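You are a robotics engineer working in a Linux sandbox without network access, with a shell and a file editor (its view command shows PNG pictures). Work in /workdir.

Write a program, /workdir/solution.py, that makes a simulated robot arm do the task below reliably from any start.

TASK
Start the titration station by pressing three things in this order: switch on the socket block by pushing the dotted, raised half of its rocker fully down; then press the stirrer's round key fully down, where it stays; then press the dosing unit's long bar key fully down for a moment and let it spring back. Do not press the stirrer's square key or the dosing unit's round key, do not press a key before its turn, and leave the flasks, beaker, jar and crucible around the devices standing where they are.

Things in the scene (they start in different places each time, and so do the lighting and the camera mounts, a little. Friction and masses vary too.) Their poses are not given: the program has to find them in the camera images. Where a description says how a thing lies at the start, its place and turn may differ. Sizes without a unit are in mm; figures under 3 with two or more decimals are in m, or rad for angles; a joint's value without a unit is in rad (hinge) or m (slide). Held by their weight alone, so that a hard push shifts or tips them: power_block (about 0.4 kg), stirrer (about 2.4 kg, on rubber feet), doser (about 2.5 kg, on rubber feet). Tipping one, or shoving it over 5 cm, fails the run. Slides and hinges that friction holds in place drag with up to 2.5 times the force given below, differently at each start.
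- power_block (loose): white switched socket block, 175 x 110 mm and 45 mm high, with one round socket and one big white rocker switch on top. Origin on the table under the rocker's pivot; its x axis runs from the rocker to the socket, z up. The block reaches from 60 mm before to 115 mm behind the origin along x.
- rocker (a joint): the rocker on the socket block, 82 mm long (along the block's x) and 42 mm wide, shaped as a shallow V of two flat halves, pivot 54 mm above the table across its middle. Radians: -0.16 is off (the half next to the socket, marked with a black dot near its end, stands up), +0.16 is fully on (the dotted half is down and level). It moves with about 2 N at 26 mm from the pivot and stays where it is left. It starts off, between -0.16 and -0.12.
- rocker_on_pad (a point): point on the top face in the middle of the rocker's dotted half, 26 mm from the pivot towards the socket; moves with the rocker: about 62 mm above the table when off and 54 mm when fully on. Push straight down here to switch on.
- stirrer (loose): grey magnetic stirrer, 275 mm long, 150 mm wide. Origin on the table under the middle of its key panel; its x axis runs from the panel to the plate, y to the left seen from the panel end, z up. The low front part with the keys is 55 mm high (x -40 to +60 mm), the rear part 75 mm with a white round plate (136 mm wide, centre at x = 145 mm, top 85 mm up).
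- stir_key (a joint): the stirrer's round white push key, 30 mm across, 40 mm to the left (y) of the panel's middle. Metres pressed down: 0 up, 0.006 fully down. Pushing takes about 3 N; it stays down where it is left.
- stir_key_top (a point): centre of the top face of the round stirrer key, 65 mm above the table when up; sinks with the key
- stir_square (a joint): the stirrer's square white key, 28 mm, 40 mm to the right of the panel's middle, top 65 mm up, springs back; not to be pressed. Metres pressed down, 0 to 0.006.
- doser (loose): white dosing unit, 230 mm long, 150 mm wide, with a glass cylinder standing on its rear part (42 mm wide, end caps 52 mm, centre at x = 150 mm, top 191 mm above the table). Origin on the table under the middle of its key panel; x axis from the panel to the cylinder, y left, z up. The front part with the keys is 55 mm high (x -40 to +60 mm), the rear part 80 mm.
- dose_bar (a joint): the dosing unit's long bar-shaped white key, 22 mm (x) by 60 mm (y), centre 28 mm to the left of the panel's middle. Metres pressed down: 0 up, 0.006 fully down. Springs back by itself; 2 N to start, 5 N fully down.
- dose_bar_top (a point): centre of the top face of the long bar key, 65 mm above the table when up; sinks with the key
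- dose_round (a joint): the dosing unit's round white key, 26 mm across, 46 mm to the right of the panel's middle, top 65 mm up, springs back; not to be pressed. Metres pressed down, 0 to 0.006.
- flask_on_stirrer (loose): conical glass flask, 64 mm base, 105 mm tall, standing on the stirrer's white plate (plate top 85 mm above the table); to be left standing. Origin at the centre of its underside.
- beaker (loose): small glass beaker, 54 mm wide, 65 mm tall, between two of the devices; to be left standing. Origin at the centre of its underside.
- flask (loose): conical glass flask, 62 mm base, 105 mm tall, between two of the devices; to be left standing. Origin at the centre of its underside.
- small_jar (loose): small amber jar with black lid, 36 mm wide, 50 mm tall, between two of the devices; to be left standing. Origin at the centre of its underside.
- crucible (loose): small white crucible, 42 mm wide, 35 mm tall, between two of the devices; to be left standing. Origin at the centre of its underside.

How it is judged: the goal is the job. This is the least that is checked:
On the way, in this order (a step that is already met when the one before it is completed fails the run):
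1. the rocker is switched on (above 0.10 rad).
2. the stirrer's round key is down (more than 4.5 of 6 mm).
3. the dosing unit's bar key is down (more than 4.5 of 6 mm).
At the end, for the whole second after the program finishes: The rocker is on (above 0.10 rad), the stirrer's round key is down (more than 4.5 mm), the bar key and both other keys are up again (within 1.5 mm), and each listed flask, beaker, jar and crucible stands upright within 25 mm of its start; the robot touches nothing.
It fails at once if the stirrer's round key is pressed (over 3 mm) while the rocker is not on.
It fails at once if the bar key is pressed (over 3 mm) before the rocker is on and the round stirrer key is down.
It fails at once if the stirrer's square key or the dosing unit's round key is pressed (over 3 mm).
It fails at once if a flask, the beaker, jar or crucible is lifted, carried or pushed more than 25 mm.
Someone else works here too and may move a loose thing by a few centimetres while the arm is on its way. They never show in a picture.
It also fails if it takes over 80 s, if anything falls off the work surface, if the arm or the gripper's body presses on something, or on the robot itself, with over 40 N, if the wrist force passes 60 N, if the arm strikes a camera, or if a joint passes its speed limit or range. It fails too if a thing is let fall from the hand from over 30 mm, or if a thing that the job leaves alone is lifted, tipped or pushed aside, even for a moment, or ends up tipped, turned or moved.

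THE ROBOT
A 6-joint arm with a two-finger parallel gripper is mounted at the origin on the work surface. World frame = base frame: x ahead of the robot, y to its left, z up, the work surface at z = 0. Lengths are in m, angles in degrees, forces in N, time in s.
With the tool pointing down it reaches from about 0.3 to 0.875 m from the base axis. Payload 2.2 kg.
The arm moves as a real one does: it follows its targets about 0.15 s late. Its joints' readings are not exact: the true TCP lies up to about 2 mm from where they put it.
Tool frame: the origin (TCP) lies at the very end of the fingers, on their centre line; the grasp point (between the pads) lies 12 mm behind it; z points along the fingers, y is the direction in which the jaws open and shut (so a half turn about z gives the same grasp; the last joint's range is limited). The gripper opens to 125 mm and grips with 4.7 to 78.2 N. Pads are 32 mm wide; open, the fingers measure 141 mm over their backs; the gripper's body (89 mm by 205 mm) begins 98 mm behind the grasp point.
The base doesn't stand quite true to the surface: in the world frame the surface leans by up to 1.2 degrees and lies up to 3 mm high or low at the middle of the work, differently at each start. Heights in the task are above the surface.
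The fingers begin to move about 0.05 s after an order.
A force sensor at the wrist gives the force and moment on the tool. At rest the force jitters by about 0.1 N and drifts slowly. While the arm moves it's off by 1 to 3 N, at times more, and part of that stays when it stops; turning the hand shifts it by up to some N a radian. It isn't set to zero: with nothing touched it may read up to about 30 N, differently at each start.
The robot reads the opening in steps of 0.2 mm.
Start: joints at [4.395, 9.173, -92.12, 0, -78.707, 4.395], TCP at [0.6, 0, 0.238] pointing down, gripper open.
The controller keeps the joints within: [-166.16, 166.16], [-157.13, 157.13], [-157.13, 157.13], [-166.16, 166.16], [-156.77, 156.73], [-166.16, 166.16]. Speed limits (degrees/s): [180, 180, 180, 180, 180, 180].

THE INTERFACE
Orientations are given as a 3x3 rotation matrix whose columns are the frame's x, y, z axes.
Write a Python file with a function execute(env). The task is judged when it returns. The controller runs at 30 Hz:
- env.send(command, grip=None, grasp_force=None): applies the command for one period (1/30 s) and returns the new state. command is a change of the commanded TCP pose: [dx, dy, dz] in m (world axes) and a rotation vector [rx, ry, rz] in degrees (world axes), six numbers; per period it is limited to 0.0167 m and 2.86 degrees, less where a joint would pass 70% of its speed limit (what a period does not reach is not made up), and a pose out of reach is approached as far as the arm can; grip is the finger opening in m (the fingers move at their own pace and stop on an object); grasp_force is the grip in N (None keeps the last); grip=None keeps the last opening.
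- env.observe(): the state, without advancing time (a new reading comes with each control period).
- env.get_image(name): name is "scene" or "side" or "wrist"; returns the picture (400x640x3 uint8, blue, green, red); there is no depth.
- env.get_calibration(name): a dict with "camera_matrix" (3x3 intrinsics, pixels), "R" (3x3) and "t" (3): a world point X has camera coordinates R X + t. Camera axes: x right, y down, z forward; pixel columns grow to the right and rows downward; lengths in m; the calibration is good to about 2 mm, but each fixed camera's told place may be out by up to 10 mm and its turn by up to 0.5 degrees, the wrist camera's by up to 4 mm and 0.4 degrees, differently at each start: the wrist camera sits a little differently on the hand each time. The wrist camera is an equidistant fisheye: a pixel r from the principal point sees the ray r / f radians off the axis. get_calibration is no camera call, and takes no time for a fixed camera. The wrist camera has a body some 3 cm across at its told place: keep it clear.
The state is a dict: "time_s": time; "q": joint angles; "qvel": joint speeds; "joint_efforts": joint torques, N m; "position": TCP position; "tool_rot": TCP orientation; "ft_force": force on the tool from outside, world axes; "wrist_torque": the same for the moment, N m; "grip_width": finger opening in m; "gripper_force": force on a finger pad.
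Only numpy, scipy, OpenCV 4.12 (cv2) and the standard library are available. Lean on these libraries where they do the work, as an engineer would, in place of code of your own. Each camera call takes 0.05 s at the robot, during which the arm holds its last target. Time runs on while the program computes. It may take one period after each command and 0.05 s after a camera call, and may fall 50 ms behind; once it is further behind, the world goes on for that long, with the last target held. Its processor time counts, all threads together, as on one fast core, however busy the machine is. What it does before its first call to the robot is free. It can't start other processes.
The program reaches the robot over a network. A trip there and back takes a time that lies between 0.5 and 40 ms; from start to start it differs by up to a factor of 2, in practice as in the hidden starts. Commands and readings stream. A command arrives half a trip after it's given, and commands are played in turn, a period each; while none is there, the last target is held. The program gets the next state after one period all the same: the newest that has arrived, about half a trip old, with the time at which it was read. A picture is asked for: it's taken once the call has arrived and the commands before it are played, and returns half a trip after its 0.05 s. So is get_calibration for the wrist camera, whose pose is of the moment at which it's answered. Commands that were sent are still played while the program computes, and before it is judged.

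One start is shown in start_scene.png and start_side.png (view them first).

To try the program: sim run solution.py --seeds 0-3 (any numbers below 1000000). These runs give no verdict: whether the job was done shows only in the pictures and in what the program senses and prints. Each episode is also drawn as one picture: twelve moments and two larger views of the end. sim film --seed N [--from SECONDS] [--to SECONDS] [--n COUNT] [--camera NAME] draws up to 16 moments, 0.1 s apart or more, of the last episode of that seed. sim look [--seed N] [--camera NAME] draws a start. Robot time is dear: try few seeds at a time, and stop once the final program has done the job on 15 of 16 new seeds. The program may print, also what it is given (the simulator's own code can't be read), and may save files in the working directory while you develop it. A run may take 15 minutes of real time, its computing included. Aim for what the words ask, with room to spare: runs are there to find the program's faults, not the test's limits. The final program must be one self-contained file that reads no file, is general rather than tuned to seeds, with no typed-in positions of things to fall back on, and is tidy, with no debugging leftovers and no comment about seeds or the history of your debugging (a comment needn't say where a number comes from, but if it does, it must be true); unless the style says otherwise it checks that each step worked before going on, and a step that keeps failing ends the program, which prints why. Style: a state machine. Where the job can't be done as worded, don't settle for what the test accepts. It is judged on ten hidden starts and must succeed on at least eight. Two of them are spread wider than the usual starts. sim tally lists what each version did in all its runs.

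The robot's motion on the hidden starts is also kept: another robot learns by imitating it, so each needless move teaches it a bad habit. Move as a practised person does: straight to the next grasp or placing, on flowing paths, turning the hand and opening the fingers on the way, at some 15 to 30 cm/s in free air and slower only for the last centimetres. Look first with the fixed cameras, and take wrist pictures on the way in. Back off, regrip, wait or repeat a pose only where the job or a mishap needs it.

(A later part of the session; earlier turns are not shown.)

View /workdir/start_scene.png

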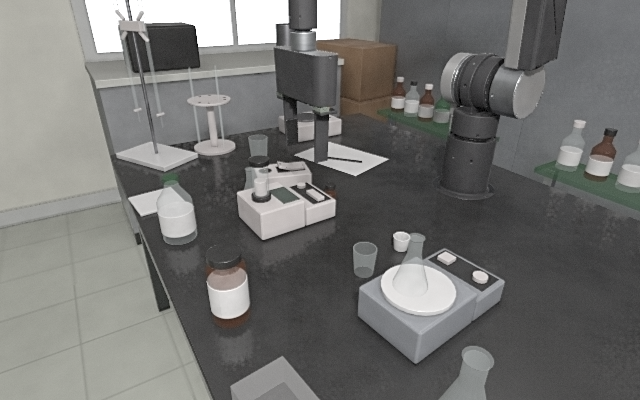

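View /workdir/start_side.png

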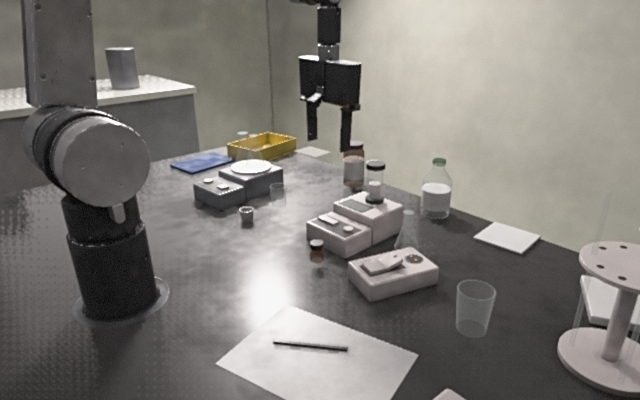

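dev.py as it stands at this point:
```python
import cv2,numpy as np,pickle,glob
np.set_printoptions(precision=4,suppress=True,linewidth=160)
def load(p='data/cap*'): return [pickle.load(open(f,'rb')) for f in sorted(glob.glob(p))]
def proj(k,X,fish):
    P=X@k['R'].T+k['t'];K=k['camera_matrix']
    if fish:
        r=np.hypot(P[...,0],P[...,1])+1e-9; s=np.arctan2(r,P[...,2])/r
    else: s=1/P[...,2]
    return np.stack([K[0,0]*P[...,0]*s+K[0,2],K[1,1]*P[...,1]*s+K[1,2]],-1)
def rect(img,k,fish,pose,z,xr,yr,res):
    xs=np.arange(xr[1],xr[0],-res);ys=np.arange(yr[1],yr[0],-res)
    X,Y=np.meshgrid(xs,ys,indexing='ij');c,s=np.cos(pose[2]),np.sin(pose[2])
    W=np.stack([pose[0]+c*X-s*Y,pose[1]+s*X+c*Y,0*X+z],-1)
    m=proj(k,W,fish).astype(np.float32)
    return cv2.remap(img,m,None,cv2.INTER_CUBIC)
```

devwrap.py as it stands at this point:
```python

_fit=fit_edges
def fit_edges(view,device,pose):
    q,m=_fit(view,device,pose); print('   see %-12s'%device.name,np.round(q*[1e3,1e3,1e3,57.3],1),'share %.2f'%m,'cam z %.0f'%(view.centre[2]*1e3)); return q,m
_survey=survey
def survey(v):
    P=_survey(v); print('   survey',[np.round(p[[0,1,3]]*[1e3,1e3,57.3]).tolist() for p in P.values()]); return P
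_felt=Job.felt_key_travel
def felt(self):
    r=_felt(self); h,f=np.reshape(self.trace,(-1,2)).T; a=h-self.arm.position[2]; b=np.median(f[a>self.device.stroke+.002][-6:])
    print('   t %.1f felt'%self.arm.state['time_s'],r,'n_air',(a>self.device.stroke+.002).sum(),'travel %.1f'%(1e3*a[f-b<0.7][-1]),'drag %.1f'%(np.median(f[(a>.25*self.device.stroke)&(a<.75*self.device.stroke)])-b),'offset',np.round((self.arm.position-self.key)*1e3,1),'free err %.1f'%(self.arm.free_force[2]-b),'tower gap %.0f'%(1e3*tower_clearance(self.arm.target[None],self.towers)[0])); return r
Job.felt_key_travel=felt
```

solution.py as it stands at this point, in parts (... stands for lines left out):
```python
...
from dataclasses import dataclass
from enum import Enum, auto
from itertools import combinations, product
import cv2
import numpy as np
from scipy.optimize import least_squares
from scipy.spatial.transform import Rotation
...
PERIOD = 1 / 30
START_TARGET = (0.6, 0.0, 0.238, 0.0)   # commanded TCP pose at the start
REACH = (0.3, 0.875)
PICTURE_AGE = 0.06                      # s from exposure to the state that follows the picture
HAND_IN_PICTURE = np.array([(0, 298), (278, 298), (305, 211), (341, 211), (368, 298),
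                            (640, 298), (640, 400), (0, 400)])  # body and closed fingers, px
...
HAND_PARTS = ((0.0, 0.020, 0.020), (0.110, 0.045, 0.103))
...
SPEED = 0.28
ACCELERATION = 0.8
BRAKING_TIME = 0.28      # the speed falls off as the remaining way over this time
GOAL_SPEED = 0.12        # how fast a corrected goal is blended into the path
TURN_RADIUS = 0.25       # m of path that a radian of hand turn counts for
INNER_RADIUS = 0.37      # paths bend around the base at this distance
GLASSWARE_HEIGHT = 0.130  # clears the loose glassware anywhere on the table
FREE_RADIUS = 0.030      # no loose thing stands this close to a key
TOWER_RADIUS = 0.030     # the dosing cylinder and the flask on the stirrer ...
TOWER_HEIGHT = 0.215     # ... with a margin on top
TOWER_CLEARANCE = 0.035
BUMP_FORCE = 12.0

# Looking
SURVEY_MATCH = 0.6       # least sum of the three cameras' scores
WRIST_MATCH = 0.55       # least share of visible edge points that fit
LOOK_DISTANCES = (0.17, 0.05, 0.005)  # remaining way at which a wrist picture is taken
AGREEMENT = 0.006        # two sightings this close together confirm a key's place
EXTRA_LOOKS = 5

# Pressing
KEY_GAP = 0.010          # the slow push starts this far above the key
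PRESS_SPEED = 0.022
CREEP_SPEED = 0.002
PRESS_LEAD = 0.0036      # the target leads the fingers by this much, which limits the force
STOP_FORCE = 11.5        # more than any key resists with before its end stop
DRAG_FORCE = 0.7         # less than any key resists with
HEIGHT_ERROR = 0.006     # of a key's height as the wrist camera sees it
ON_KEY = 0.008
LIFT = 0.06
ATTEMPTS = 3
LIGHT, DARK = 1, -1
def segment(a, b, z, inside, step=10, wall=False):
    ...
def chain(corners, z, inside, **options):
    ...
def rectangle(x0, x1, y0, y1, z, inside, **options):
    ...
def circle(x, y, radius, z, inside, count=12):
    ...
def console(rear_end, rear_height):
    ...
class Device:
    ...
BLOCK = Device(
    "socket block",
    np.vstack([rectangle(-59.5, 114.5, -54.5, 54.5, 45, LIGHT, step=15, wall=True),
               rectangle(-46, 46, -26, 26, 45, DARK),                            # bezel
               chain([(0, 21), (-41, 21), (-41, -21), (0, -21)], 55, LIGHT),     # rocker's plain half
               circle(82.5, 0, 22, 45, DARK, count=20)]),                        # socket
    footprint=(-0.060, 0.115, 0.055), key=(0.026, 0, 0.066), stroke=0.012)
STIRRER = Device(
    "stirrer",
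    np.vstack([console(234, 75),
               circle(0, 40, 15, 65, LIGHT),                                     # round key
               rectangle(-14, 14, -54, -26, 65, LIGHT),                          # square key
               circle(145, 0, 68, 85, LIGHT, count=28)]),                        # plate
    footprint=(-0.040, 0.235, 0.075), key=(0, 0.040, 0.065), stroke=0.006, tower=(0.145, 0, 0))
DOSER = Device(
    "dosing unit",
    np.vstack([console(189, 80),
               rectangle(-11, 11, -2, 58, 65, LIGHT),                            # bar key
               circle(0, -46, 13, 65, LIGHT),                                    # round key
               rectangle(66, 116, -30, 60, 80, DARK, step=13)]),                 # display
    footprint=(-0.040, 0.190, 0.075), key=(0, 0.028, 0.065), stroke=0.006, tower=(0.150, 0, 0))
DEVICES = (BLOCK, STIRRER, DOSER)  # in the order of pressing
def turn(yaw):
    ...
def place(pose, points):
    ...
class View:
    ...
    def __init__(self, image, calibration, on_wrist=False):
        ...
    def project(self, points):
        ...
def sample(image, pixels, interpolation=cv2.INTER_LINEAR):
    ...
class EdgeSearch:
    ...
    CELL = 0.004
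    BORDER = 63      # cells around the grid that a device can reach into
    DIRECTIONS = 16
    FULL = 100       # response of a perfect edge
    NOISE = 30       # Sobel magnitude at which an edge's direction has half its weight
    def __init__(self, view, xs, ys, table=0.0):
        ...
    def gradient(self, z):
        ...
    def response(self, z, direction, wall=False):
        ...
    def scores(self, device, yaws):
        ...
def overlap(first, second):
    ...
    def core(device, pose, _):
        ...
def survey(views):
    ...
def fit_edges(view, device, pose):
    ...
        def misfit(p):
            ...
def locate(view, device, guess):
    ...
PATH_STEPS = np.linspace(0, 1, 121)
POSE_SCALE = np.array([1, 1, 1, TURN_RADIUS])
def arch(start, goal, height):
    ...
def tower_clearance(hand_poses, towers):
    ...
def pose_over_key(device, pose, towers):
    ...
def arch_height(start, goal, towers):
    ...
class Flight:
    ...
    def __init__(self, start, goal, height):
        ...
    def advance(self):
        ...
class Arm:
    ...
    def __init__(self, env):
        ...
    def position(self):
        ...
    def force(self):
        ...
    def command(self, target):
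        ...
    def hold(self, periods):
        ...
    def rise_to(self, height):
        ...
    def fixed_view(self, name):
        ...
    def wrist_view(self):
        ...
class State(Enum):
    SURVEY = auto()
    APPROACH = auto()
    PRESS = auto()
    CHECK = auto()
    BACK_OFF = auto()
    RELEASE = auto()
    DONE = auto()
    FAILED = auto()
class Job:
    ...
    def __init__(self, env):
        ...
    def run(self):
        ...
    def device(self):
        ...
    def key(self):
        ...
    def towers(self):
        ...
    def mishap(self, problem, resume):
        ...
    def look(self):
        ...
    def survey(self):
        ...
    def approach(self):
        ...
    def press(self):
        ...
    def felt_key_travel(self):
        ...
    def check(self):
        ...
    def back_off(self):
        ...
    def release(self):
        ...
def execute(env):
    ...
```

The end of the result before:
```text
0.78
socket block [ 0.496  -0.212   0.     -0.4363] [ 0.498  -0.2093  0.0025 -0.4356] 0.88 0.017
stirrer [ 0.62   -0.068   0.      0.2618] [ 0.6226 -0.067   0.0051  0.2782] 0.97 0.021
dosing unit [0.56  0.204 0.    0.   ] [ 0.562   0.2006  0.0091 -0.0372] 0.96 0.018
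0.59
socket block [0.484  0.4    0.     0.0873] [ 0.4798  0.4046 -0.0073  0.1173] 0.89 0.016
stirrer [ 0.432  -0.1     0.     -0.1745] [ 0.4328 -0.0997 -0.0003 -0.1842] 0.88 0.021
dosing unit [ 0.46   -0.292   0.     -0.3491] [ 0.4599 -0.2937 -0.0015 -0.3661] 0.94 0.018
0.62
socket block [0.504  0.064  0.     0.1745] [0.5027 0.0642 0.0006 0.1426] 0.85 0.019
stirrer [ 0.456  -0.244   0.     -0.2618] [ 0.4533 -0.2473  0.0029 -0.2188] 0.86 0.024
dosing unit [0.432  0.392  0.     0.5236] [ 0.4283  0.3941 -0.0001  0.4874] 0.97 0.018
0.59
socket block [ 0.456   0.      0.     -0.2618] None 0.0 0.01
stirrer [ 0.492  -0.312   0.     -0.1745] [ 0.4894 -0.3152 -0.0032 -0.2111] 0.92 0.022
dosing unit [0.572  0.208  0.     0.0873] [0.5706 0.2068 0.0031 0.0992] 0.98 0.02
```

```bash
cd /workdir; mkdir -p old; mv data/log* old/; sim run run_dev.py --seeds 2-5
```

```text
seed 2: ran (16.12 s, 0.82 s of it while the program computed)
  peaks (forces smoothed over 0.04 s; joint_speed as a share of its limit): {'wrist_N': 22.19, 'joint_speed': 0.17}
  printed:
       survey [[484.0, 400.0, 5.0], [432.0, -100.0, -10.0], [460.0, -292.0, -20.0]]
       see socket block [483.4 395.4   1.9   6.6] share 0.87 cam z 407
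       see socket block [483.9 393.8   6.1   6.6] share 1.00 cam z 356
       see socket block [483.6 394.5   6.3   6.4] share 0.94 cam z 302
       see socket block [481.5 394.5   5.5   6.5] share 0.92 cam z 266
       t 5.7 felt True n_air 25 travel 12.2 drag 1.6 offset [  2.4  -0.  -11.4] free err -0.3 tower gap 393
    Pressed the socket block's key to its stop with 15 N.
       see stirrer      [ 431.9 -101.2   -0.6  -10.5] share 0.88 cam z 402
       see stirrer      [432.4 -99.8  -1.1 -10.5] share 0.94 cam z 356
       see stirrer      [432.9 -99.5  -0.5 -10.6] share 0.93 cam z 293
       see stirrer      [ 4.329e+02 -9.930e+01 -1.000e-01 -1.050e+01] share 0.85 cam z 264
       t 10.2 felt True n_air 23 travel 6.3 drag 5.4 offset [ 0.1 -0.1 -6.3] free err -0.6 tower gap 70
    Pressed the stirrer's key to its stop with 21 N.
       see dosing unit  [ 460.4 -291.2   -2.1  -20.6] share 0.89 cam z 355
       see dosing unit  [ 4.614e+02 -2.897e+02 -1.000e-01 -2.030e+01] share 0.89 cam z 349
       see dosing unit  [ 461.5 -291.9   -1.9  -20.7] share 0.83 cam z 295
       see dosing unit  [ 461.7 -291.9   -2.6  -20.7] share 0.75 cam z 262
       t 13.9 felt True n_air 25 travel 6.4 drag 3.5 offset [-0.1  0.3 -6.5] free err 0.0 tower gap 38
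    Pressed the dosing unit's key to its stop with 20 N.
    Done: the station is started.
    /workdir/data/log_1799217291423305928.pkl
seed 3: ran (15.87 s, 0.84 s of it while the program computed)
  peaks (forces smoothed over 0.04 s; joint_speed as a share of its limit): {'wrist_N': 19.93, 'joint_speed': 0.21}
  printed:
       survey [[456.0, 0.0, -15.0], [492.0, -312.0, -10.0], [572.0, 208.0, 5.0]]
       see socket block [448.8   2.1   2.  -13.5] share 0.75 cam z 438
       see socket block [456.8  -0.6   2.6 -13.6] share 0.98 cam z 370
       see socket block [ 4.555e+02 -7.000e-01 -2.000e-01 -1.370e+01] share 1.00 cam z 297
       see socket block [ 4.533e+02 -7.000e-01 -4.000e-01 -1.350e+01] share 1.00 cam z 257
       t 4.8 felt True n_air 29 travel 13.5 drag 1.5 offset [  2.6  -0.2 -14.6] free err -0.4 tower gap 191
    Pressed the socket block's key to its stop with 19 N.
       see stirrer      [ 490.  -311.4   -3.3  -11.8] share 0.91 cam z 379
       see stirrer      [ 490.6 -310.7    0.5  -11.7] share 0.90 cam z 348
       see stirrer      [ 4.912e+02 -3.127e+02  1.000e-01 -1.170e+01] share 0.87 cam z 295
       see stirrer      [ 490.9 -312.9   -1.   -11.6] share 0.88 cam z 262
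       t 8.8 felt True n_air 28 travel 6.7 drag 3.2 offset [ 0.4  0.4 -8.2] free err -0.4 tower gap 70
    Pressed the stirrer's key to its stop with 19 N.
       see dosing unit  [570.7 203.2   5.5   5.3] share 0.97 cam z 409
       see dosing unit  [570.3 204.5   6.4   5.3] share 0.97 cam z 359
       see dosing unit  [570.7 206.6   5.    5.5] share 0.89 cam z 301
       see dosing unit  [570.6 206.7   4.4   5.4] share 0.83 cam z 266
       t 13.7 felt True n_air 30 travel 6.6 drag 3.6 offset [ 0.3 -0.4 -9.3] free err -0.2 tower gap 75
    Pressed the dosing unit's key to its stop with 17 N.
    Done: the station is started.
    /workdir/data/log_1799217286534205121.pkl
seed 4: ran (15.91 s, 0.73 s of it while the program computed)
  peaks (forces smoothed over 0.04 s; joint_speed as a share of its limit): {'wrist_N': 20.99, 'joint_speed': 0.21}
  printed:
       survey [[500.0, 416.0, 10.0], [508.0, 76.0, -20.0], [508.0, -340.0, -10.0]]
       see socket block [499.3 417.7  -1.4  11.8] share 0.95 cam z 406
       see socket block [500.1 415.4   2.2  11.8] share 0.97 cam z 354
       see socket block [499.8 417.9  -0.   12. ] share 0.97 cam z 299
       see socket block [497.9 417.9  -1.   11.9] share 1.00 cam z 263
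       t 5.5 felt True n_air 18 travel 12.8 drag 3.5 offset [ 2.1 -0.  -8.1] free err 0.1 tower gap 280
    Pressed the socket block's key to its stop with 15 N.
       see stirrer      [511.   76.    0.  -20.7] share 0.93 cam z 386
       see stirrer      [510.8  76.9   1.4 -20.7] share 0.94 cam z 350
       see stirrer      [510.4  76.1   0.7 -20.9] share 0.89 cam z 294
       see stirrer      [510.5  76.    1.4 -21. ] share 0.93 cam z 269
       t 9.4 felt True n_air 18 travel 6.5 drag 3.5 offset [-0.   0.4 -3.5] free err 0.1 tower gap 70
    Pressed the stirrer's key to its stop with 20 N.
       see dosing unit  [ 507.3 -332.3    4.2  -11.6] share 0.89 cam z 395
       see dosing unit  [ 508.2 -333.1    5.8  -11.6] share 0.91 cam z 352
       see dosing unit  [ 508.1 -334.5    5.2  -11.7] share 0.92 cam z 302
       see dosing unit  [ 508.6 -334.9    4.1  -11.6] share 0.66 cam z 270
       t 13.7 felt True n_air 23 travel 6.8 drag 4.0 offset [-0.5  0.5 -4.4] free err -0.2 tower gap 76
    Pressed the dosing unit's key to its stop with 18 N.
    Done: the station is started.
    /workdir/data/log_1799217286762345265.pkl
seed 5: ran (17.67 s, 0.8 s of it while the program computed)
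  peaks (forces smoothed over 0.04 s; joint_speed as a share of its limit): {'wrist_N': 22.18, 'joint_speed': 0.21}
  printed:
       survey [[560.0, -344.0, 15.0], [492.0, 372.0, 5.0], [484.0, 8.0, -15.0]]
       see socket block [ 561.8 -342.3   -6.1   12.7] share 0.95 cam z 415
       see socket block [ 562.7 -342.4   -4.6   13.2] share 0.95 cam z 350
       see socket block [ 562.9 -343.8   -5.8   12.9] share 0.98 cam z 291
       see socket block [ 561.1 -344.4   -6.5   13. ] share 1.00 cam z 255
       t 5.4 felt True n_air 23 travel 13.2 drag 2.2 offset [  2.1   0.9 -10.7] free err 0.1 tower gap 167
    Pressed the socket block's key to its stop with 15 N.
       see stirrer      [493.3 361.6   6.3   6.4] share 0.94 cam z 421
       see stirrer      [492.4 364.1   6.4   6.4] share 0.94 cam z 361
       see stirrer      [492.  365.1   7.    6.4] share 0.89 cam z 302
       see stirrer      [492.  365.1   6.6   6.5] share 0.83 cam z 273
       t 11.3 felt True n_air 23 travel 6.5 drag 6.8 offset [ 0.3 -0.1 -4.6] free err -0.2 tower gap 70
    Pressed the stirrer's key to its stop with 15 N.
       see dosing unit  [483.8  10.9  -0.5 -16.6] share 0.88 cam z 387
       see dosing unit  [484.8  11.9   3.2 -16.4] share 0.81 cam z 353
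       see dosing unit  [484.5   8.6   1.1 -17. ] share 0.78 cam z 297
       see dosing unit  [484.4   8.5   0.6 -17. ] share 0.72 cam z 266
       t 15.5 felt True n_air 23 travel 6.8 drag 3.7 offset [ 0.2  0.7 -5.4] free err -0.0 tower gap 75
    Pressed the dosing unit's key to its stop with 21 N.
    Done: the station is started.
    /workdir/data/log_1799217287829149728.pkl
seed 2 drawn, picture: /workdir/pics/film_10_2.png
seed 3 drawn, picture: /workdir/pics/film_10_3.png
seed 4 drawn, picture: /workdir/pics/film_10_4.png
seed 5 drawn, picture: /workdir/pics/film_10_5.png
4 run
```

View /workdir/pics/film_10_2.png

```bash
cd /workdir; cat > plot.py <<'E'
from dev import *
import sys
fs=sorted(glob.glob('data/log*'))[-int(sys.argv[1]):]
rows=[];pics=[]
for f in fs:
    L=pickle.load(open(f,'rb')); S=[e[2] for e in L if e[0]=='send']
    t=np.array([s['time_s'] for s in S]);p=np.array([s['position'] for s in S]);F=np.array([s['ft_force'][2] for s in S]);F-=F[0]
    v=np.linalg.norm(np.diff(p,axis=0),axis=1)/np.maximum(np.diff(t),1e-3)
    im=np.full((260,1800,3),255,np.uint8)
    for y in (0,.1,.2,.3): cv2.line(im,(0,int(240-y*700)),(1300,int(240-y*700)),(220,220,220))
    def pl(x,y,c): cv2.polylines(im,[np.column_stack([x,y]).astype(np.int32)],False,c,1,cv2.LINE_AA)
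    pl(t[1:]*70,240-v*700,(255,0,0));pl(t*70,240-p[:,2]*700,(0,150,0));pl(t*70,240-F*7,(0,0,255))
    pl(1550-p[:,1]*500,240-p[:,2]*500,(0,0,0))
    rows.append(im)
    I=[e[2] for e in L if e[0]=='img' and e[1]=='wrist']
    pics.append(np.hstack([i[60:330,200:460] for i in (I[2],I[4],I[6],I[8],I[10],I[12])]))
cv2.imwrite('m.png',np.vstack(rows));cv2.imwrite('m2.png',np.vstack(pics))
E
python3 plot.py 4
```

View /workdir/m.png

View /workdir/m2.png

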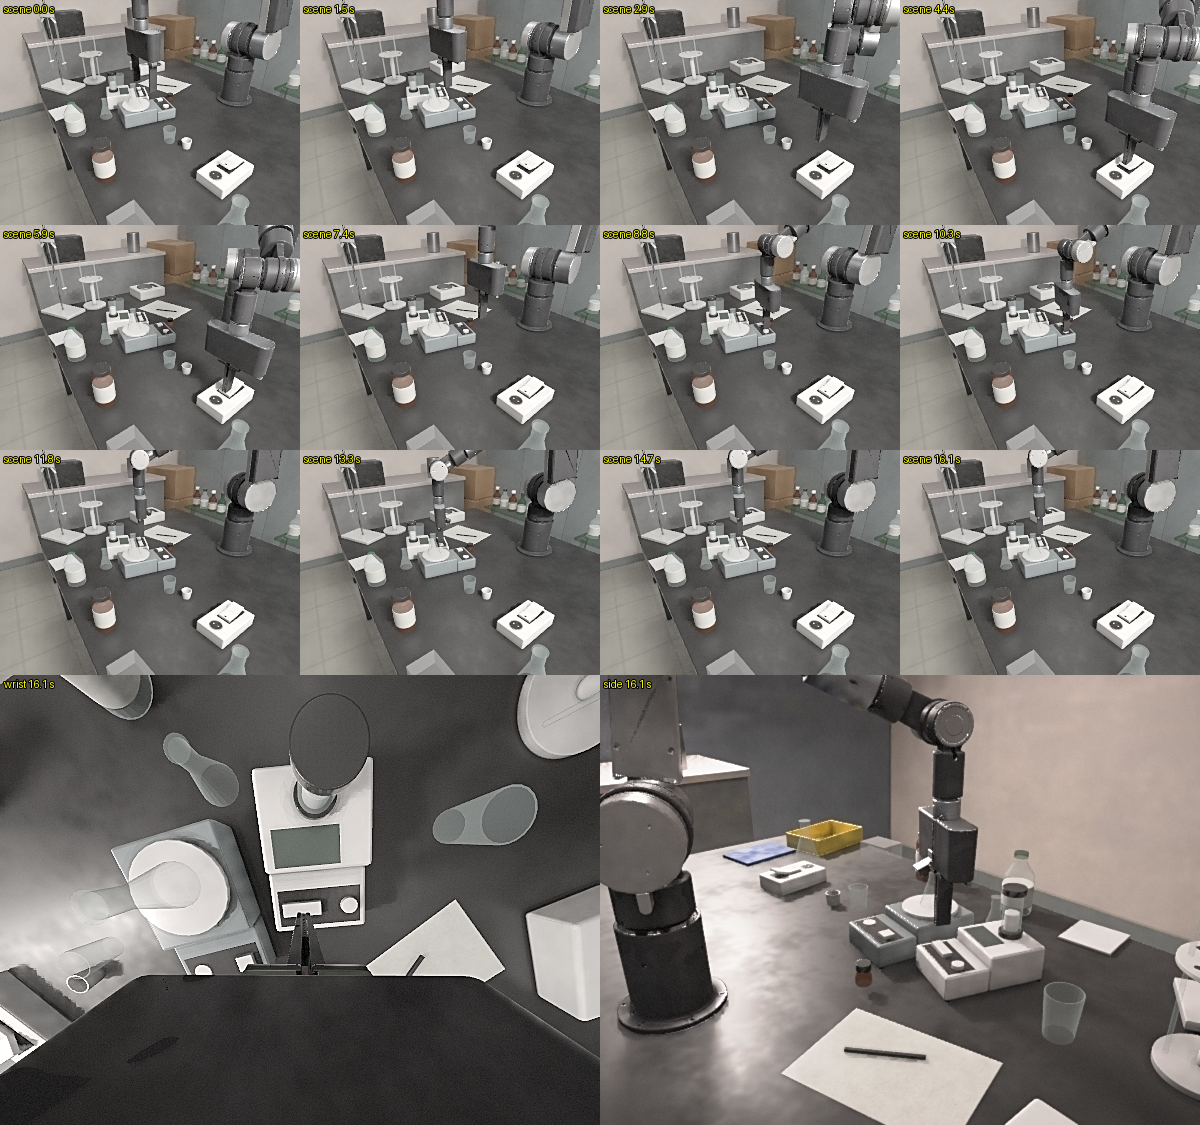

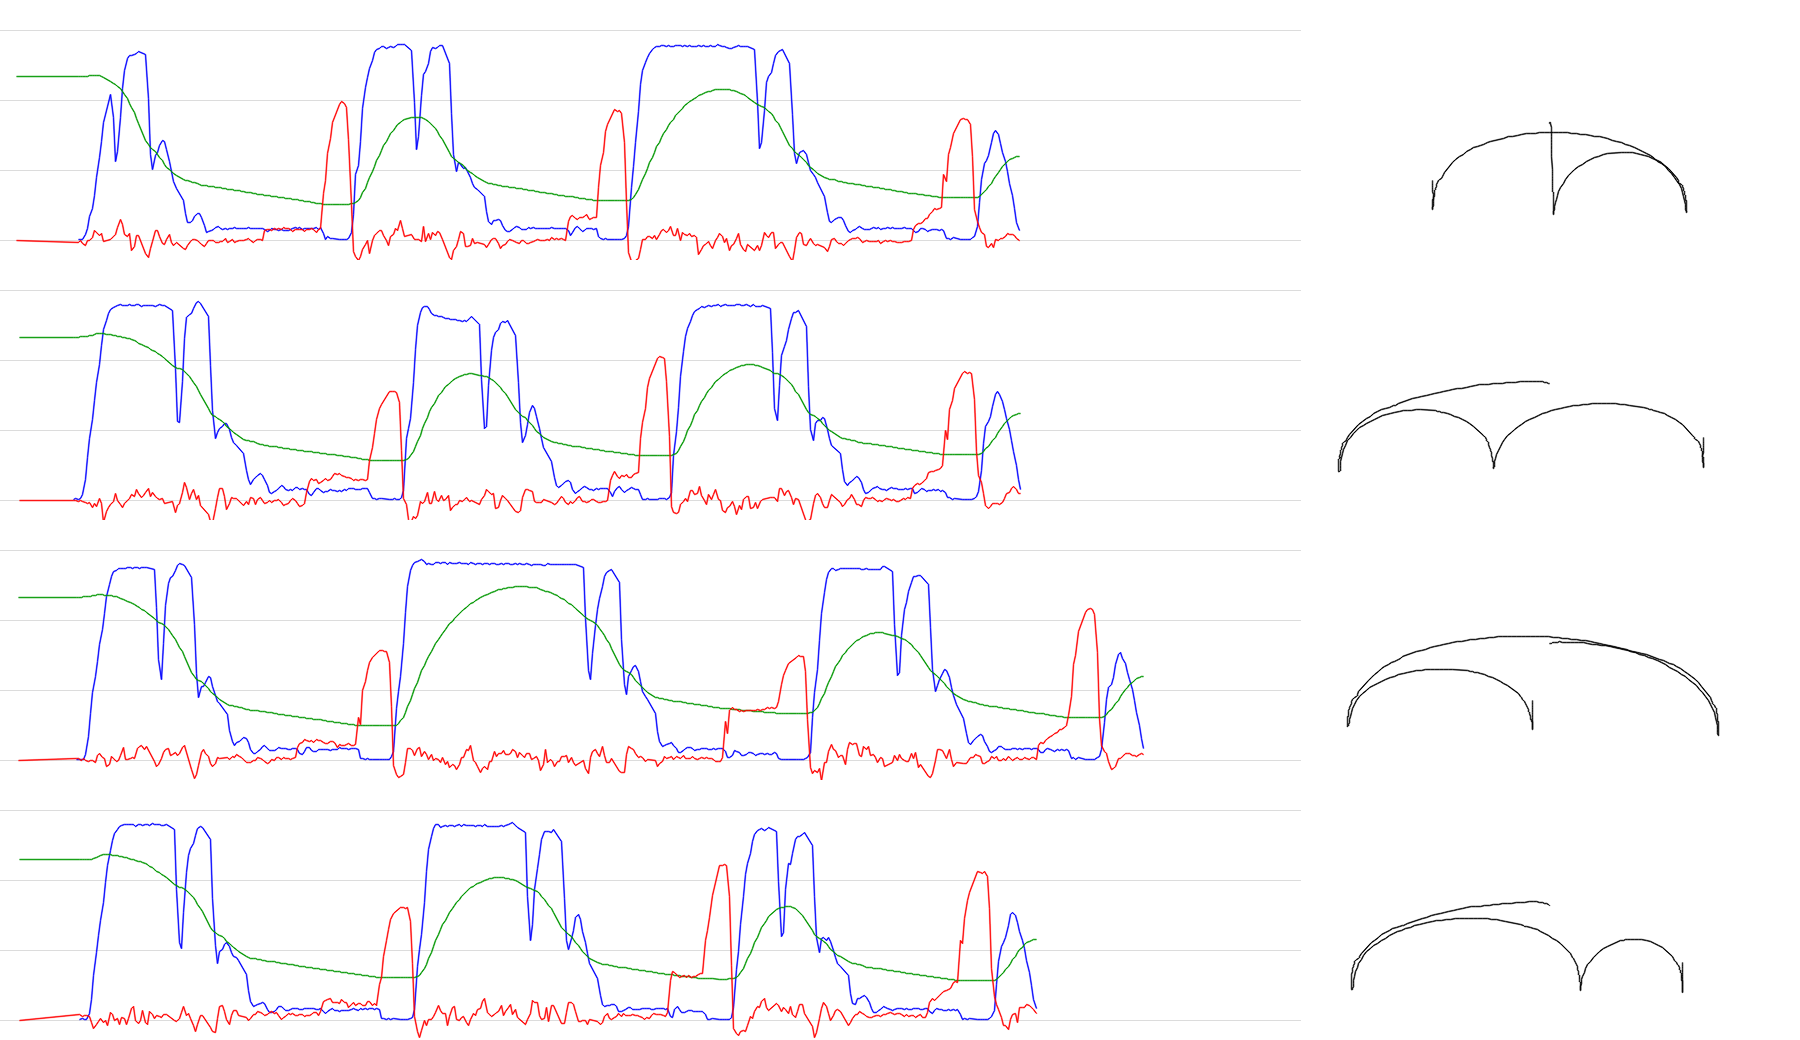

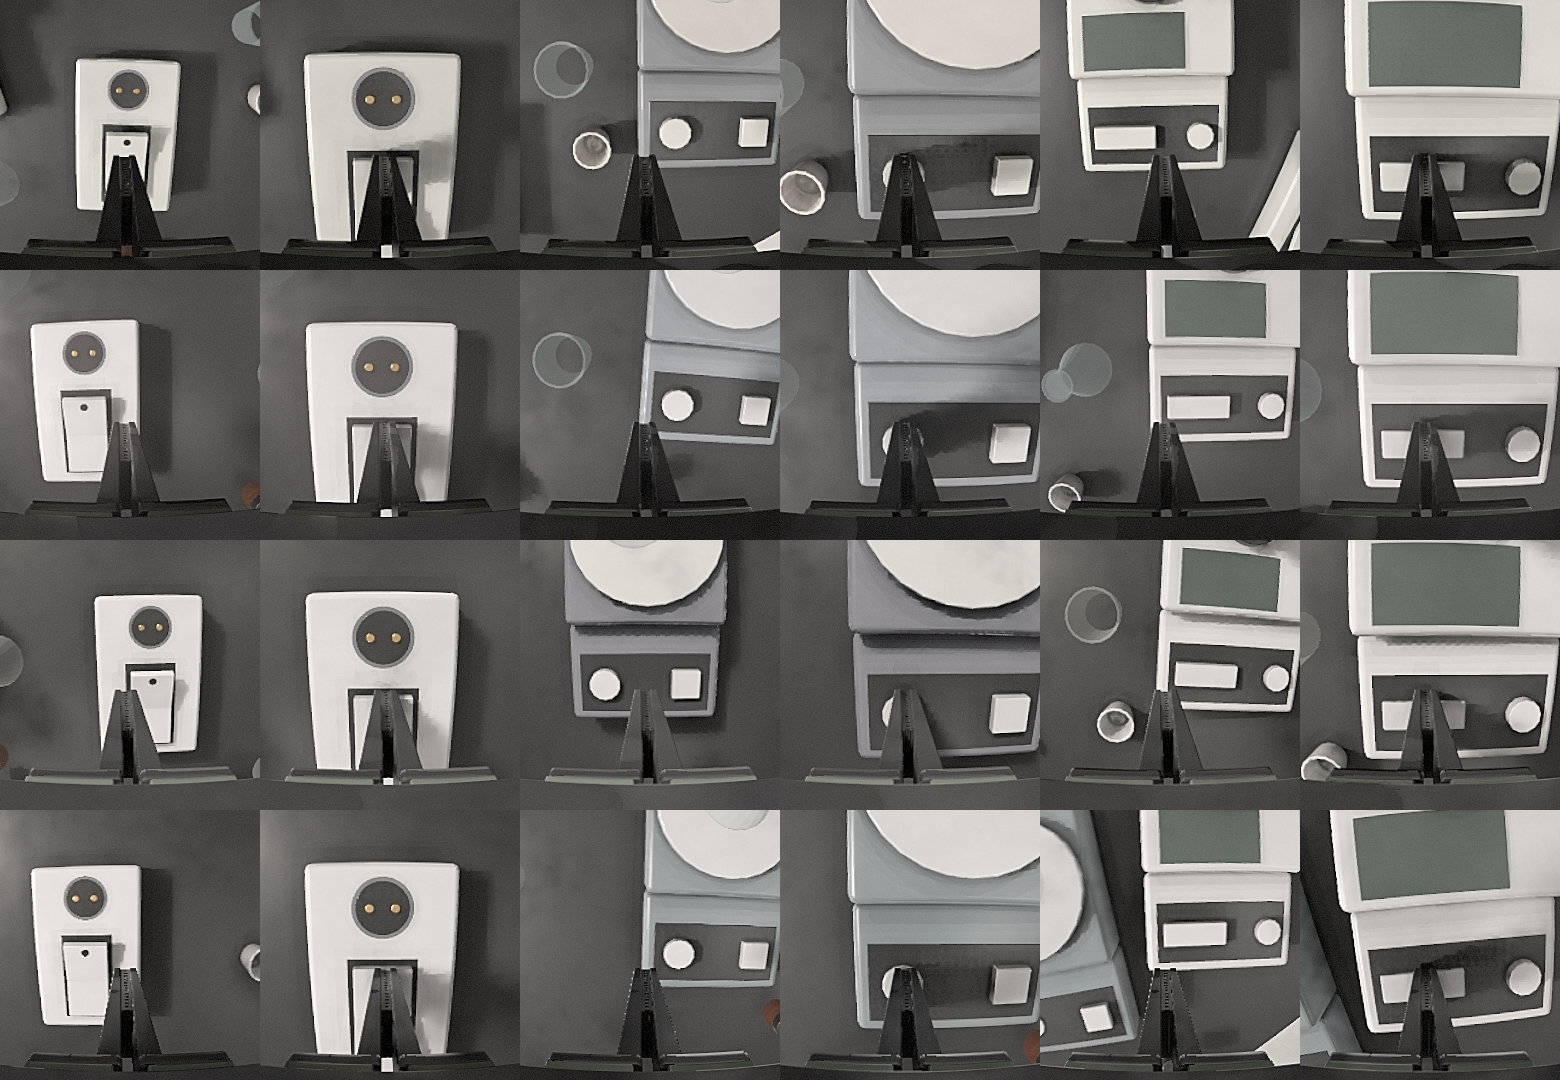

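```bash
cd /workdir; cat > a4.py <<'E'
from dev import *
import solution as S
for f in sorted(glob.glob('old/log*')):
    L=pickle.load(open(f,'rb'))
    s0=L[0][2]; c0=L[3][2]; Rh=c0['R']@s0['tool_rot']; ch=s0['tool_rot'].T@(-c0['R'].T@c0['t']-s0['position'])
    P=S.survey([S.View(L[4+i][2],L[1+i][2],i==2) for i in range(3)])
    I=[i for i,e in enumerate(L) if e[0]=='img'][3:]
    for j in I[4:6]:
        s=L[j+1][2]; R=Rh@s['tool_rot'].T; v=S.View(L[j][2],dict(camera_matrix=c0['camera_matrix'],R=R,t=-R@(s['position']+s['tool_rot']@ch)),True); cv2.fillPoly(v.usable,[S.HAND_IN_PICTURE],0)
        print(S.locate(v,S.BLOCK,P[S.BLOCK]))
for f in sorted(glob.glob('data/log*'))[:2]:
    L=pickle.load(open(f,'rb')); I=[i for i,e in enumerate(L) if e[0]=='img' and e[1]=='wrist']
    for e in L[I[3]+20:I[4]+16:3]:
        if e[0]=='send': print(np.round(e[2]['position']*1e3,1),np.round(e[2]['ft_force']-L[I[3]+20][2]['ft_force'],1))
E
python3 a4.py
```

```text
[0.5029 0.0637 0.001  0.1458]
[0.5017 0.0635 0.0008 0.1469]
[ 0.4982 -0.2079  0.0027 -0.4386]
[ 0.4966 -0.2075  0.0023 -0.4374]
[481.1  -6.8  73.3] [0. 0. 0.]
[481.1  -6.8  71.7] [ 0.2  0.2 -0.2]
[481.   -6.8  70. ] [-0.2  0.6 -0.3]
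[481.   -6.8  68.4] [-0.2  0.6 -0.2]
[481.   -6.8  66.7] [-0.   0.5 -0.5]
[481.   -6.8  65. ] [-0.1  0.4 -0.2]
[481.2  -6.9  63.6] [0.3 0.7 1.3]
[481.6  -6.9  62.1] [0.6 0.7 1.4]
[481.9  -7.   60.7] [ 1.2 -0.1  1.3]
[482.1  -7.   59.3] [ 1.6 -0.2  1.4]
[481.7  -6.9  57.7] [1.8 0.4 1.3]
[481.4  -6.9  56.1] [1.4 0.3 1.3]
[481.2  -7.   54.5] [1.2 0.5 1.2]
[481.1  -7.   52.8] [0.9 0.7 0.8]
[481.1  -7.   51.4] [0.1 0.8 6.5]
[481.2  -7.   51.2] [-2.6  1.6 14.3]
[481.2  -7.   51. ] [-4.1  1.8 19.3]
[481.1  -7.   51.4] [1.1 1.  4.9]
[475.3  -7.9  56.4] [-1.3 -0.  -3.1]
[477.5 -10.5  74.3] [ 0.2 -0.3 -0.9]
[525.3 422.9  73.7] [0. 0. 0.]
[525.5 423.   72.4] [ 0.1 -0.4  0.8]
[525.3 422.9  70.7] [ 0.5 -0.1 -0.2]
[525.3 422.9  69.1] [-0.1  0.1  1.8]
[525.6 423.   68.3] [-0.6 -0.5  3.5]
[525.9 423.1  66.8] [ 0.4 -0.1  3.2]
[526.1 423.2  65.7] [ 1.2 -0.8  3.5]
[526.4 423.2  64.3] [ 1.6 -0.7  4.4]
[526.6 423.3  63.1] [ 2.3 -0.2  4.1]
[526.3 423.3  61.6] [2.  0.2 3.9]
[525.8 423.3  60.1] [2.4 1.  3.6]
[525.5 423.3  58.5] [2.2 0.5 3.5]
[525.4 423.3  57.1] [1.9 0.5 6.3]
[525.4 423.3  56.9] [ 0.2 -0.5 12.2]
[525.4 423.3  56.8] [-0.7 -1.1 16.1]
[525.4 423.3  56.8] [-0.2 -1.2 14.6]
[522.7 421.5  57.8] [ 0.8 -0.1 -0.1]
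[519.3 418.6  68.9] [-1.4 -0.4 -1.8]
[522.2 415.   92.8] [ 0.  -0.1  0.4]
```

```bash
cd /workdir; sed -i 's/LOOK_DISTANCES = (0.17, 0.05, 0.005) /LOOK_DISTANCES = (0.085, 0.04, 0.009) /; s/^KEY_GAP = 0.010 /KEY_GAP = 0.006 /' solution.py; sed -i "s/^_fit=fit_edges/np.set_printoptions(suppress=True)\n_fit=fit_edges/" devwrap.py; cat solution.py devwrap.py logwrap.py > run_dev.py; sim run run_dev.py --seeds 6-11 | grep -v -e Pressed -e drawn -e pkl; python3 plot.py 4
```

View /workdir/m.png

```text
seed 6: ran (16.42 s, 0.82 s of it while the program computed)
  peaks (forces smoothed over 0.04 s; joint_speed as a share of its limit): {'wrist_N': 22.33, 'joint_speed': 0.2}
  printed:
       survey [[480.0, -364.0, 5.0], [416.0, 272.0, 10.0], [476.0, 44.0, 0.0]]
       see socket block [ 484.4 -357.2    7.5    6.9] share 0.92 cam z 374
       see socket block [ 484.3 -358.3    7.7    6.5] share 1.00 cam z 341
       see socket block [ 484.9 -359.2    6.7    6.4] share 0.97 cam z 304
       see socket block [ 483.4 -359.9    4.8    6.6] share 0.96 cam z 263
       t 5.4 felt True n_air 23 travel 12.2 drag 2.8 offset [  1.9   0.5 -14. ] free err 0.1 tower gap 274
       see stirrer      [419.3 265.1  10.3   8.9] share 0.97 cam z 376
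       see stirrer      [418.4 266.9   8.9   9. ] share 0.97 cam z 343
       see stirrer      [419.  267.8   9.1   9.2] share 0.89 cam z 305
       see stirrer      [418.3 268.    8.    9.1] share 0.76 cam z 271
       t 10.6 felt True n_air 20 travel 6.3 drag 6.8 offset [ 0.6 -0.3 -7.4] free err 0.1 tower gap 69
       see dosing unit  [479.5  46.8  11.3   1.3] share 0.90 cam z 368
       see dosing unit  [479.5  44.9  11.2   1.2] share 0.85 cam z 344
       see dosing unit  [479.6  43.5   9.5   1.2] share 0.81 cam z 307
       see dosing unit  [480.6  43.3   8.5   1. ] share 0.74 cam z 269
       t 14.2 felt True n_air 24 travel 6.7 drag 4.0 offset [-1.1  0.3 -9.9] free err 0.4 tower gap 76
    Done: the station is started.
seed 7: ran (16.22 s, 0.8 s of it while the program computed)
  peaks (forces smoothed over 0.04 s; joint_speed as a share of its limit): {'wrist_N': 19.63, 'joint_speed': 0.15}
  printed:
       survey [[508.0, -408.0, -5.0], [556.0, -76.0, 0.0], [556.0, 364.0, 5.0]]
       see socket block [ 507.8 -407.5   -0.2   -4.3] share 0.92 cam z 373
       see socket block [ 506.9 -407.7    0.2   -4.4] share 0.97 cam z 338
       see socket block [ 507.7 -409.1   -1.1   -4.6] share 1.00 cam z 301
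       see socket block [ 505.8 -409.1   -2.7   -4.4] share 1.00 cam z 256
       t 5.6 felt True n_air 23 travel 12.6 drag 2.0 offset [  2.1   0.1 -13.2] free err -0.0 tower gap 232
       see stirrer      [557.6 -74.    3.8  -1.3] share 1.00 cam z 375
       see stirrer      [557.  -73.4   3.2  -1.3] share 1.00 cam z 344
       see stirrer      [558.2 -72.9   4.3  -1.3] share 0.90 cam z 300
       see stirrer      [558.3 -72.6   4.4  -1.2] share 0.87 cam z 267
       t 9.7 felt True n_air 19 travel 6.7 drag 2.7 offset [ 0.  -0.2 -7.8] free err -0.1 tower gap 70
       see dosing unit  [558.5 355.2  11.7   5.7] share 0.98 cam z 368
       see dosing unit  [557.9 355.5  11.1   5.7] share 0.97 cam z 342
       see dosing unit  [558.9 356.1  13.    5.6] share 0.82 cam z 308
       see dosing unit  [558.8 356.6  11.9   5.6] share 0.76 cam z 274
       t 14.0 felt True n_air 22 travel 6.7 drag 3.0 offset [ 0.2 -0.3 -8.3] free err -0.4 tower gap 75
    Done: the station is started.
seed 8: ran (17.15 s, 0.94 s of it while the program computed)
  peaks (forces smoothed over 0.04 s; joint_speed as a share of its limit): {'wrist_N': 21.93, 'joint_speed': 0.22}
  printed:
       survey [[508.0, 348.0, 20.0], [464.0, -368.0, -10.0], [500.0, 48.0, -20.0]]
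       see socket block [507.4 350.9  -0.2  21.5] share 0.90 cam z 373
       see socket block [507.1 350.1   1.4  21.6] share 0.99 cam z 337
       see socket block [507.5 351.    1.4  21.6] share 1.00 cam z 298
       see socket block [505.2 350.6   0.3  21.6] share 0.98 cam z 260
       t 5.5 felt True n_air 19 travel 13.0 drag 3.4 offset [  2.5   0.5 -12. ] free err 0.0 tower gap 245
       see stirrer      [ 469.5 -364.1    3.8   -9.1] share 0.92 cam z 373
       see stirrer      [ 469.7 -362.     4.8   -9.2] share 0.88 cam z 340
       see stirrer      [ 470.3 -363.5    3.4   -9.1] share 0.86 cam z 301
       see stirrer      [ 470.2 -363.3    3.3   -9.2] share 0.87 cam z 267
       t 10.8 felt True n_air 18 travel 6.8 drag 3.7 offset [ 0.  -0.2 -7.2] free err -0.1 tower gap 70
       see dosing unit  [500.3  44.7   3.9 -20.4] share 0.91 cam z 374
       see dosing unit  [499.7  47.1   1.9 -20.1] share 0.91 cam z 341
       see dosing unit  [500.8  47.3   3.8 -20.2] share 0.89 cam z 298
       see dosing unit  [501.1  47.2   3.3 -20.2] share 0.69 cam z 266
       t 15.0 felt True n_air 21 travel 6.6 drag 3.8 offset [-0.3  0.  -8.4] free err -0.0 tower gap 75
    Done: the station is started.
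seed 9: ran (15.32 s, 0.89 s of it while the program computed)
  peaks (forces smoothed over 0.04 s; joint_speed as a share of its limit): {'wrist_N': 20.37, 'joint_speed': 0.28}
  printed:
       survey [[540.0, -296.0, 30.0], [500.0, -56.0, 5.0], [592.0, 276.0, -25.0]]
       see socket block [ 543.9 -290.9    2.5   31.2] share 0.93 cam z 380
       see socket block [ 543.7 -290.8    3.3   31. ] share 0.97 cam z 341
       see socket block [ 544.2 -291.5    2.5   31.1] share 1.00 cam z 299
       see socket block [ 542.5 -292.6    2.3   31.2] share 0.97 cam z 262
       t 5.2 felt True n_air 18 travel 12.7 drag 1.8 offset [  1.9   1.1 -12.4] free err 0.3 tower gap 124
       see stirrer      [501.6 -55.6   0.9   4.4] share 0.95 cam z 370
       see stirrer      [501.4 -57.    2.5   4.6] share 0.93 cam z 343
       see stirrer      [501.5 -55.9   3.    4.6] share 0.79 cam z 300
       see stirrer      [500.9 -55.7   2.4   4.5] share 0.89 cam z 266
       t 9.1 felt True n_air 21 travel 6.6 drag 6.4 offset [ 0.6 -0.4 -7.4] free err -0.2 tower gap 69
       see dosing unit  [589.3 276.3  -0.  -27.6] share 0.93 cam z 367
       see dosing unit  [589.  277.   -0.1 -27.5] share 0.97 cam z 336
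       see dosing unit  [589.7 278.3   0.7 -27.7] share 0.92 cam z 296
       see dosing unit  [589.3 278.2   0.6 -27.6] share 0.79 cam z 262
       t 13.1 felt True n_air 22 travel 6.6 drag 3.8 offset [ 0.4 -0.  -9. ] free err 0.3 tower gap 75
    Done: the station is started.
seed 10: ran (14.54 s, 0.78 s of it while the program computed)
  peaks (forces smoothed over 0.04 s; joint_speed as a share of its limit): {'wrist_N': 22.69, 'joint_speed': 0.21}
  printed:
       survey [[484.0, -260.0, -30.0], [512.0, 32.0, 15.0], [556.0, 296.0, 0.0]]
       see socket block [ 486.3 -260.3    0.6  -30.3] share 0.99 cam z 381
       see socket block [ 486.3 -259.3    0.9  -30.5] share 1.00 cam z 343
       see socket block [ 486.6 -260.8   -0.6  -30.6] share 0.94 cam z 298
       see socket block [ 484.5 -259.8   -1.4  -30.4] share 1.00 cam z 261
       t 5.0 felt True n_air 12 travel 12.4 drag 1.9 offset [ 2.2 -1.  -9.5] free err -0.3 tower gap 236
       see stirrer      [513.4  29.2   1.5  14.7] share 0.99 cam z 372
       see stirrer      [512.4  29.4   0.5  14.7] share 0.99 cam z 339
       see stirrer      [512.9  29.6   1.   15. ] share 0.93 cam z 296
       see stirrer      [512.8  29.7   0.9  15. ] share 0.85 cam z 269
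       t 8.8 felt True n_air 11 travel 6.3 drag 4.7 offset [ 0.2 -0.1 -3. ] free err -0.2 tower gap 70
       see dosing unit  [555.  289.1   5.5  -0. ] share 0.99 cam z 361
       see dosing unit  [554.7 291.4   2.9  -0.2] share 0.92 cam z 336
       see dosing unit  [556.  291.9   5.3  -0.3] share 0.89 cam z 300
       see dosing unit  [556.  291.9   4.4  -0.4] share 0.78 cam z 270
       t 12.3 felt True n_air 17 travel 6.4 drag 3.5 offset [-0.1  0.  -5.1] free err -0.2 tower gap 75
    Done: the station is started.
seed 11: ran (16.35 s, 0.75 s of it while the program computed)
  peaks (forces smoothed over 0.04 s; joint_speed as a share of its limit): {'wrist_N': 22.08, 'joint_speed': 0.26}
  printed:
       survey [[580.0, 360.0, -25.0], [448.0, -244.0, 0.0], [476.0, 80.0, -15.0]]
       see socket block [577.6 372.1 -11.3 -27.5] share 0.84 cam z 373
       see socket block [578.7 369.2  -6.4 -27. ] share 0.97 cam z 328
       see socket block [578.8 370.3  -4.2 -27.3] share 1.00 cam z 291
       see socket block [577.  371.5  -4.9 -27.3] share 1.00 cam z 256
       t 5.3 felt True n_air 15 travel 12.8 drag 2.8 offset [  2.   -1.2 -10.7] free err 0.1 tower gap 177
       see stirrer      [ 449.9 -243.8    1.    -0.3] share 0.86 cam z 380
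       see stirrer      [ 449.2 -244.    -0.1   -0. ] share 0.91 cam z 346
       see stirrer      [ 450.2 -244.8    0.    -0. ] share 0.93 cam z 298
       see stirrer      [ 450.1 -244.7   -0.6    0. ] share 0.91 cam z 264
       t 10.3 felt True n_air 18 travel 6.4 drag 5.8 offset [ 0.3 -0.1 -6.4] free err 0.0 tower gap 70
       see dosing unit  [475.6  79.9  -1.9 -15.9] share 0.79 cam z 369
       see dosing unit  [475.2  80.8  -2.  -15.6] share 0.95 cam z 337
       see dosing unit  [475.6  81.4  -2.4 -15.5] share 0.98 cam z 297
       see dosing unit  [475.4  81.7  -1.8 -15.5] share 0.82 cam z 262
       t 14.2 felt True n_air 18 travel 6.9 drag 3.6 offset [ 0.4 -0.5 -7.1] free err -0.3 tower gap 75
    Done: the station is started.
6 run
```

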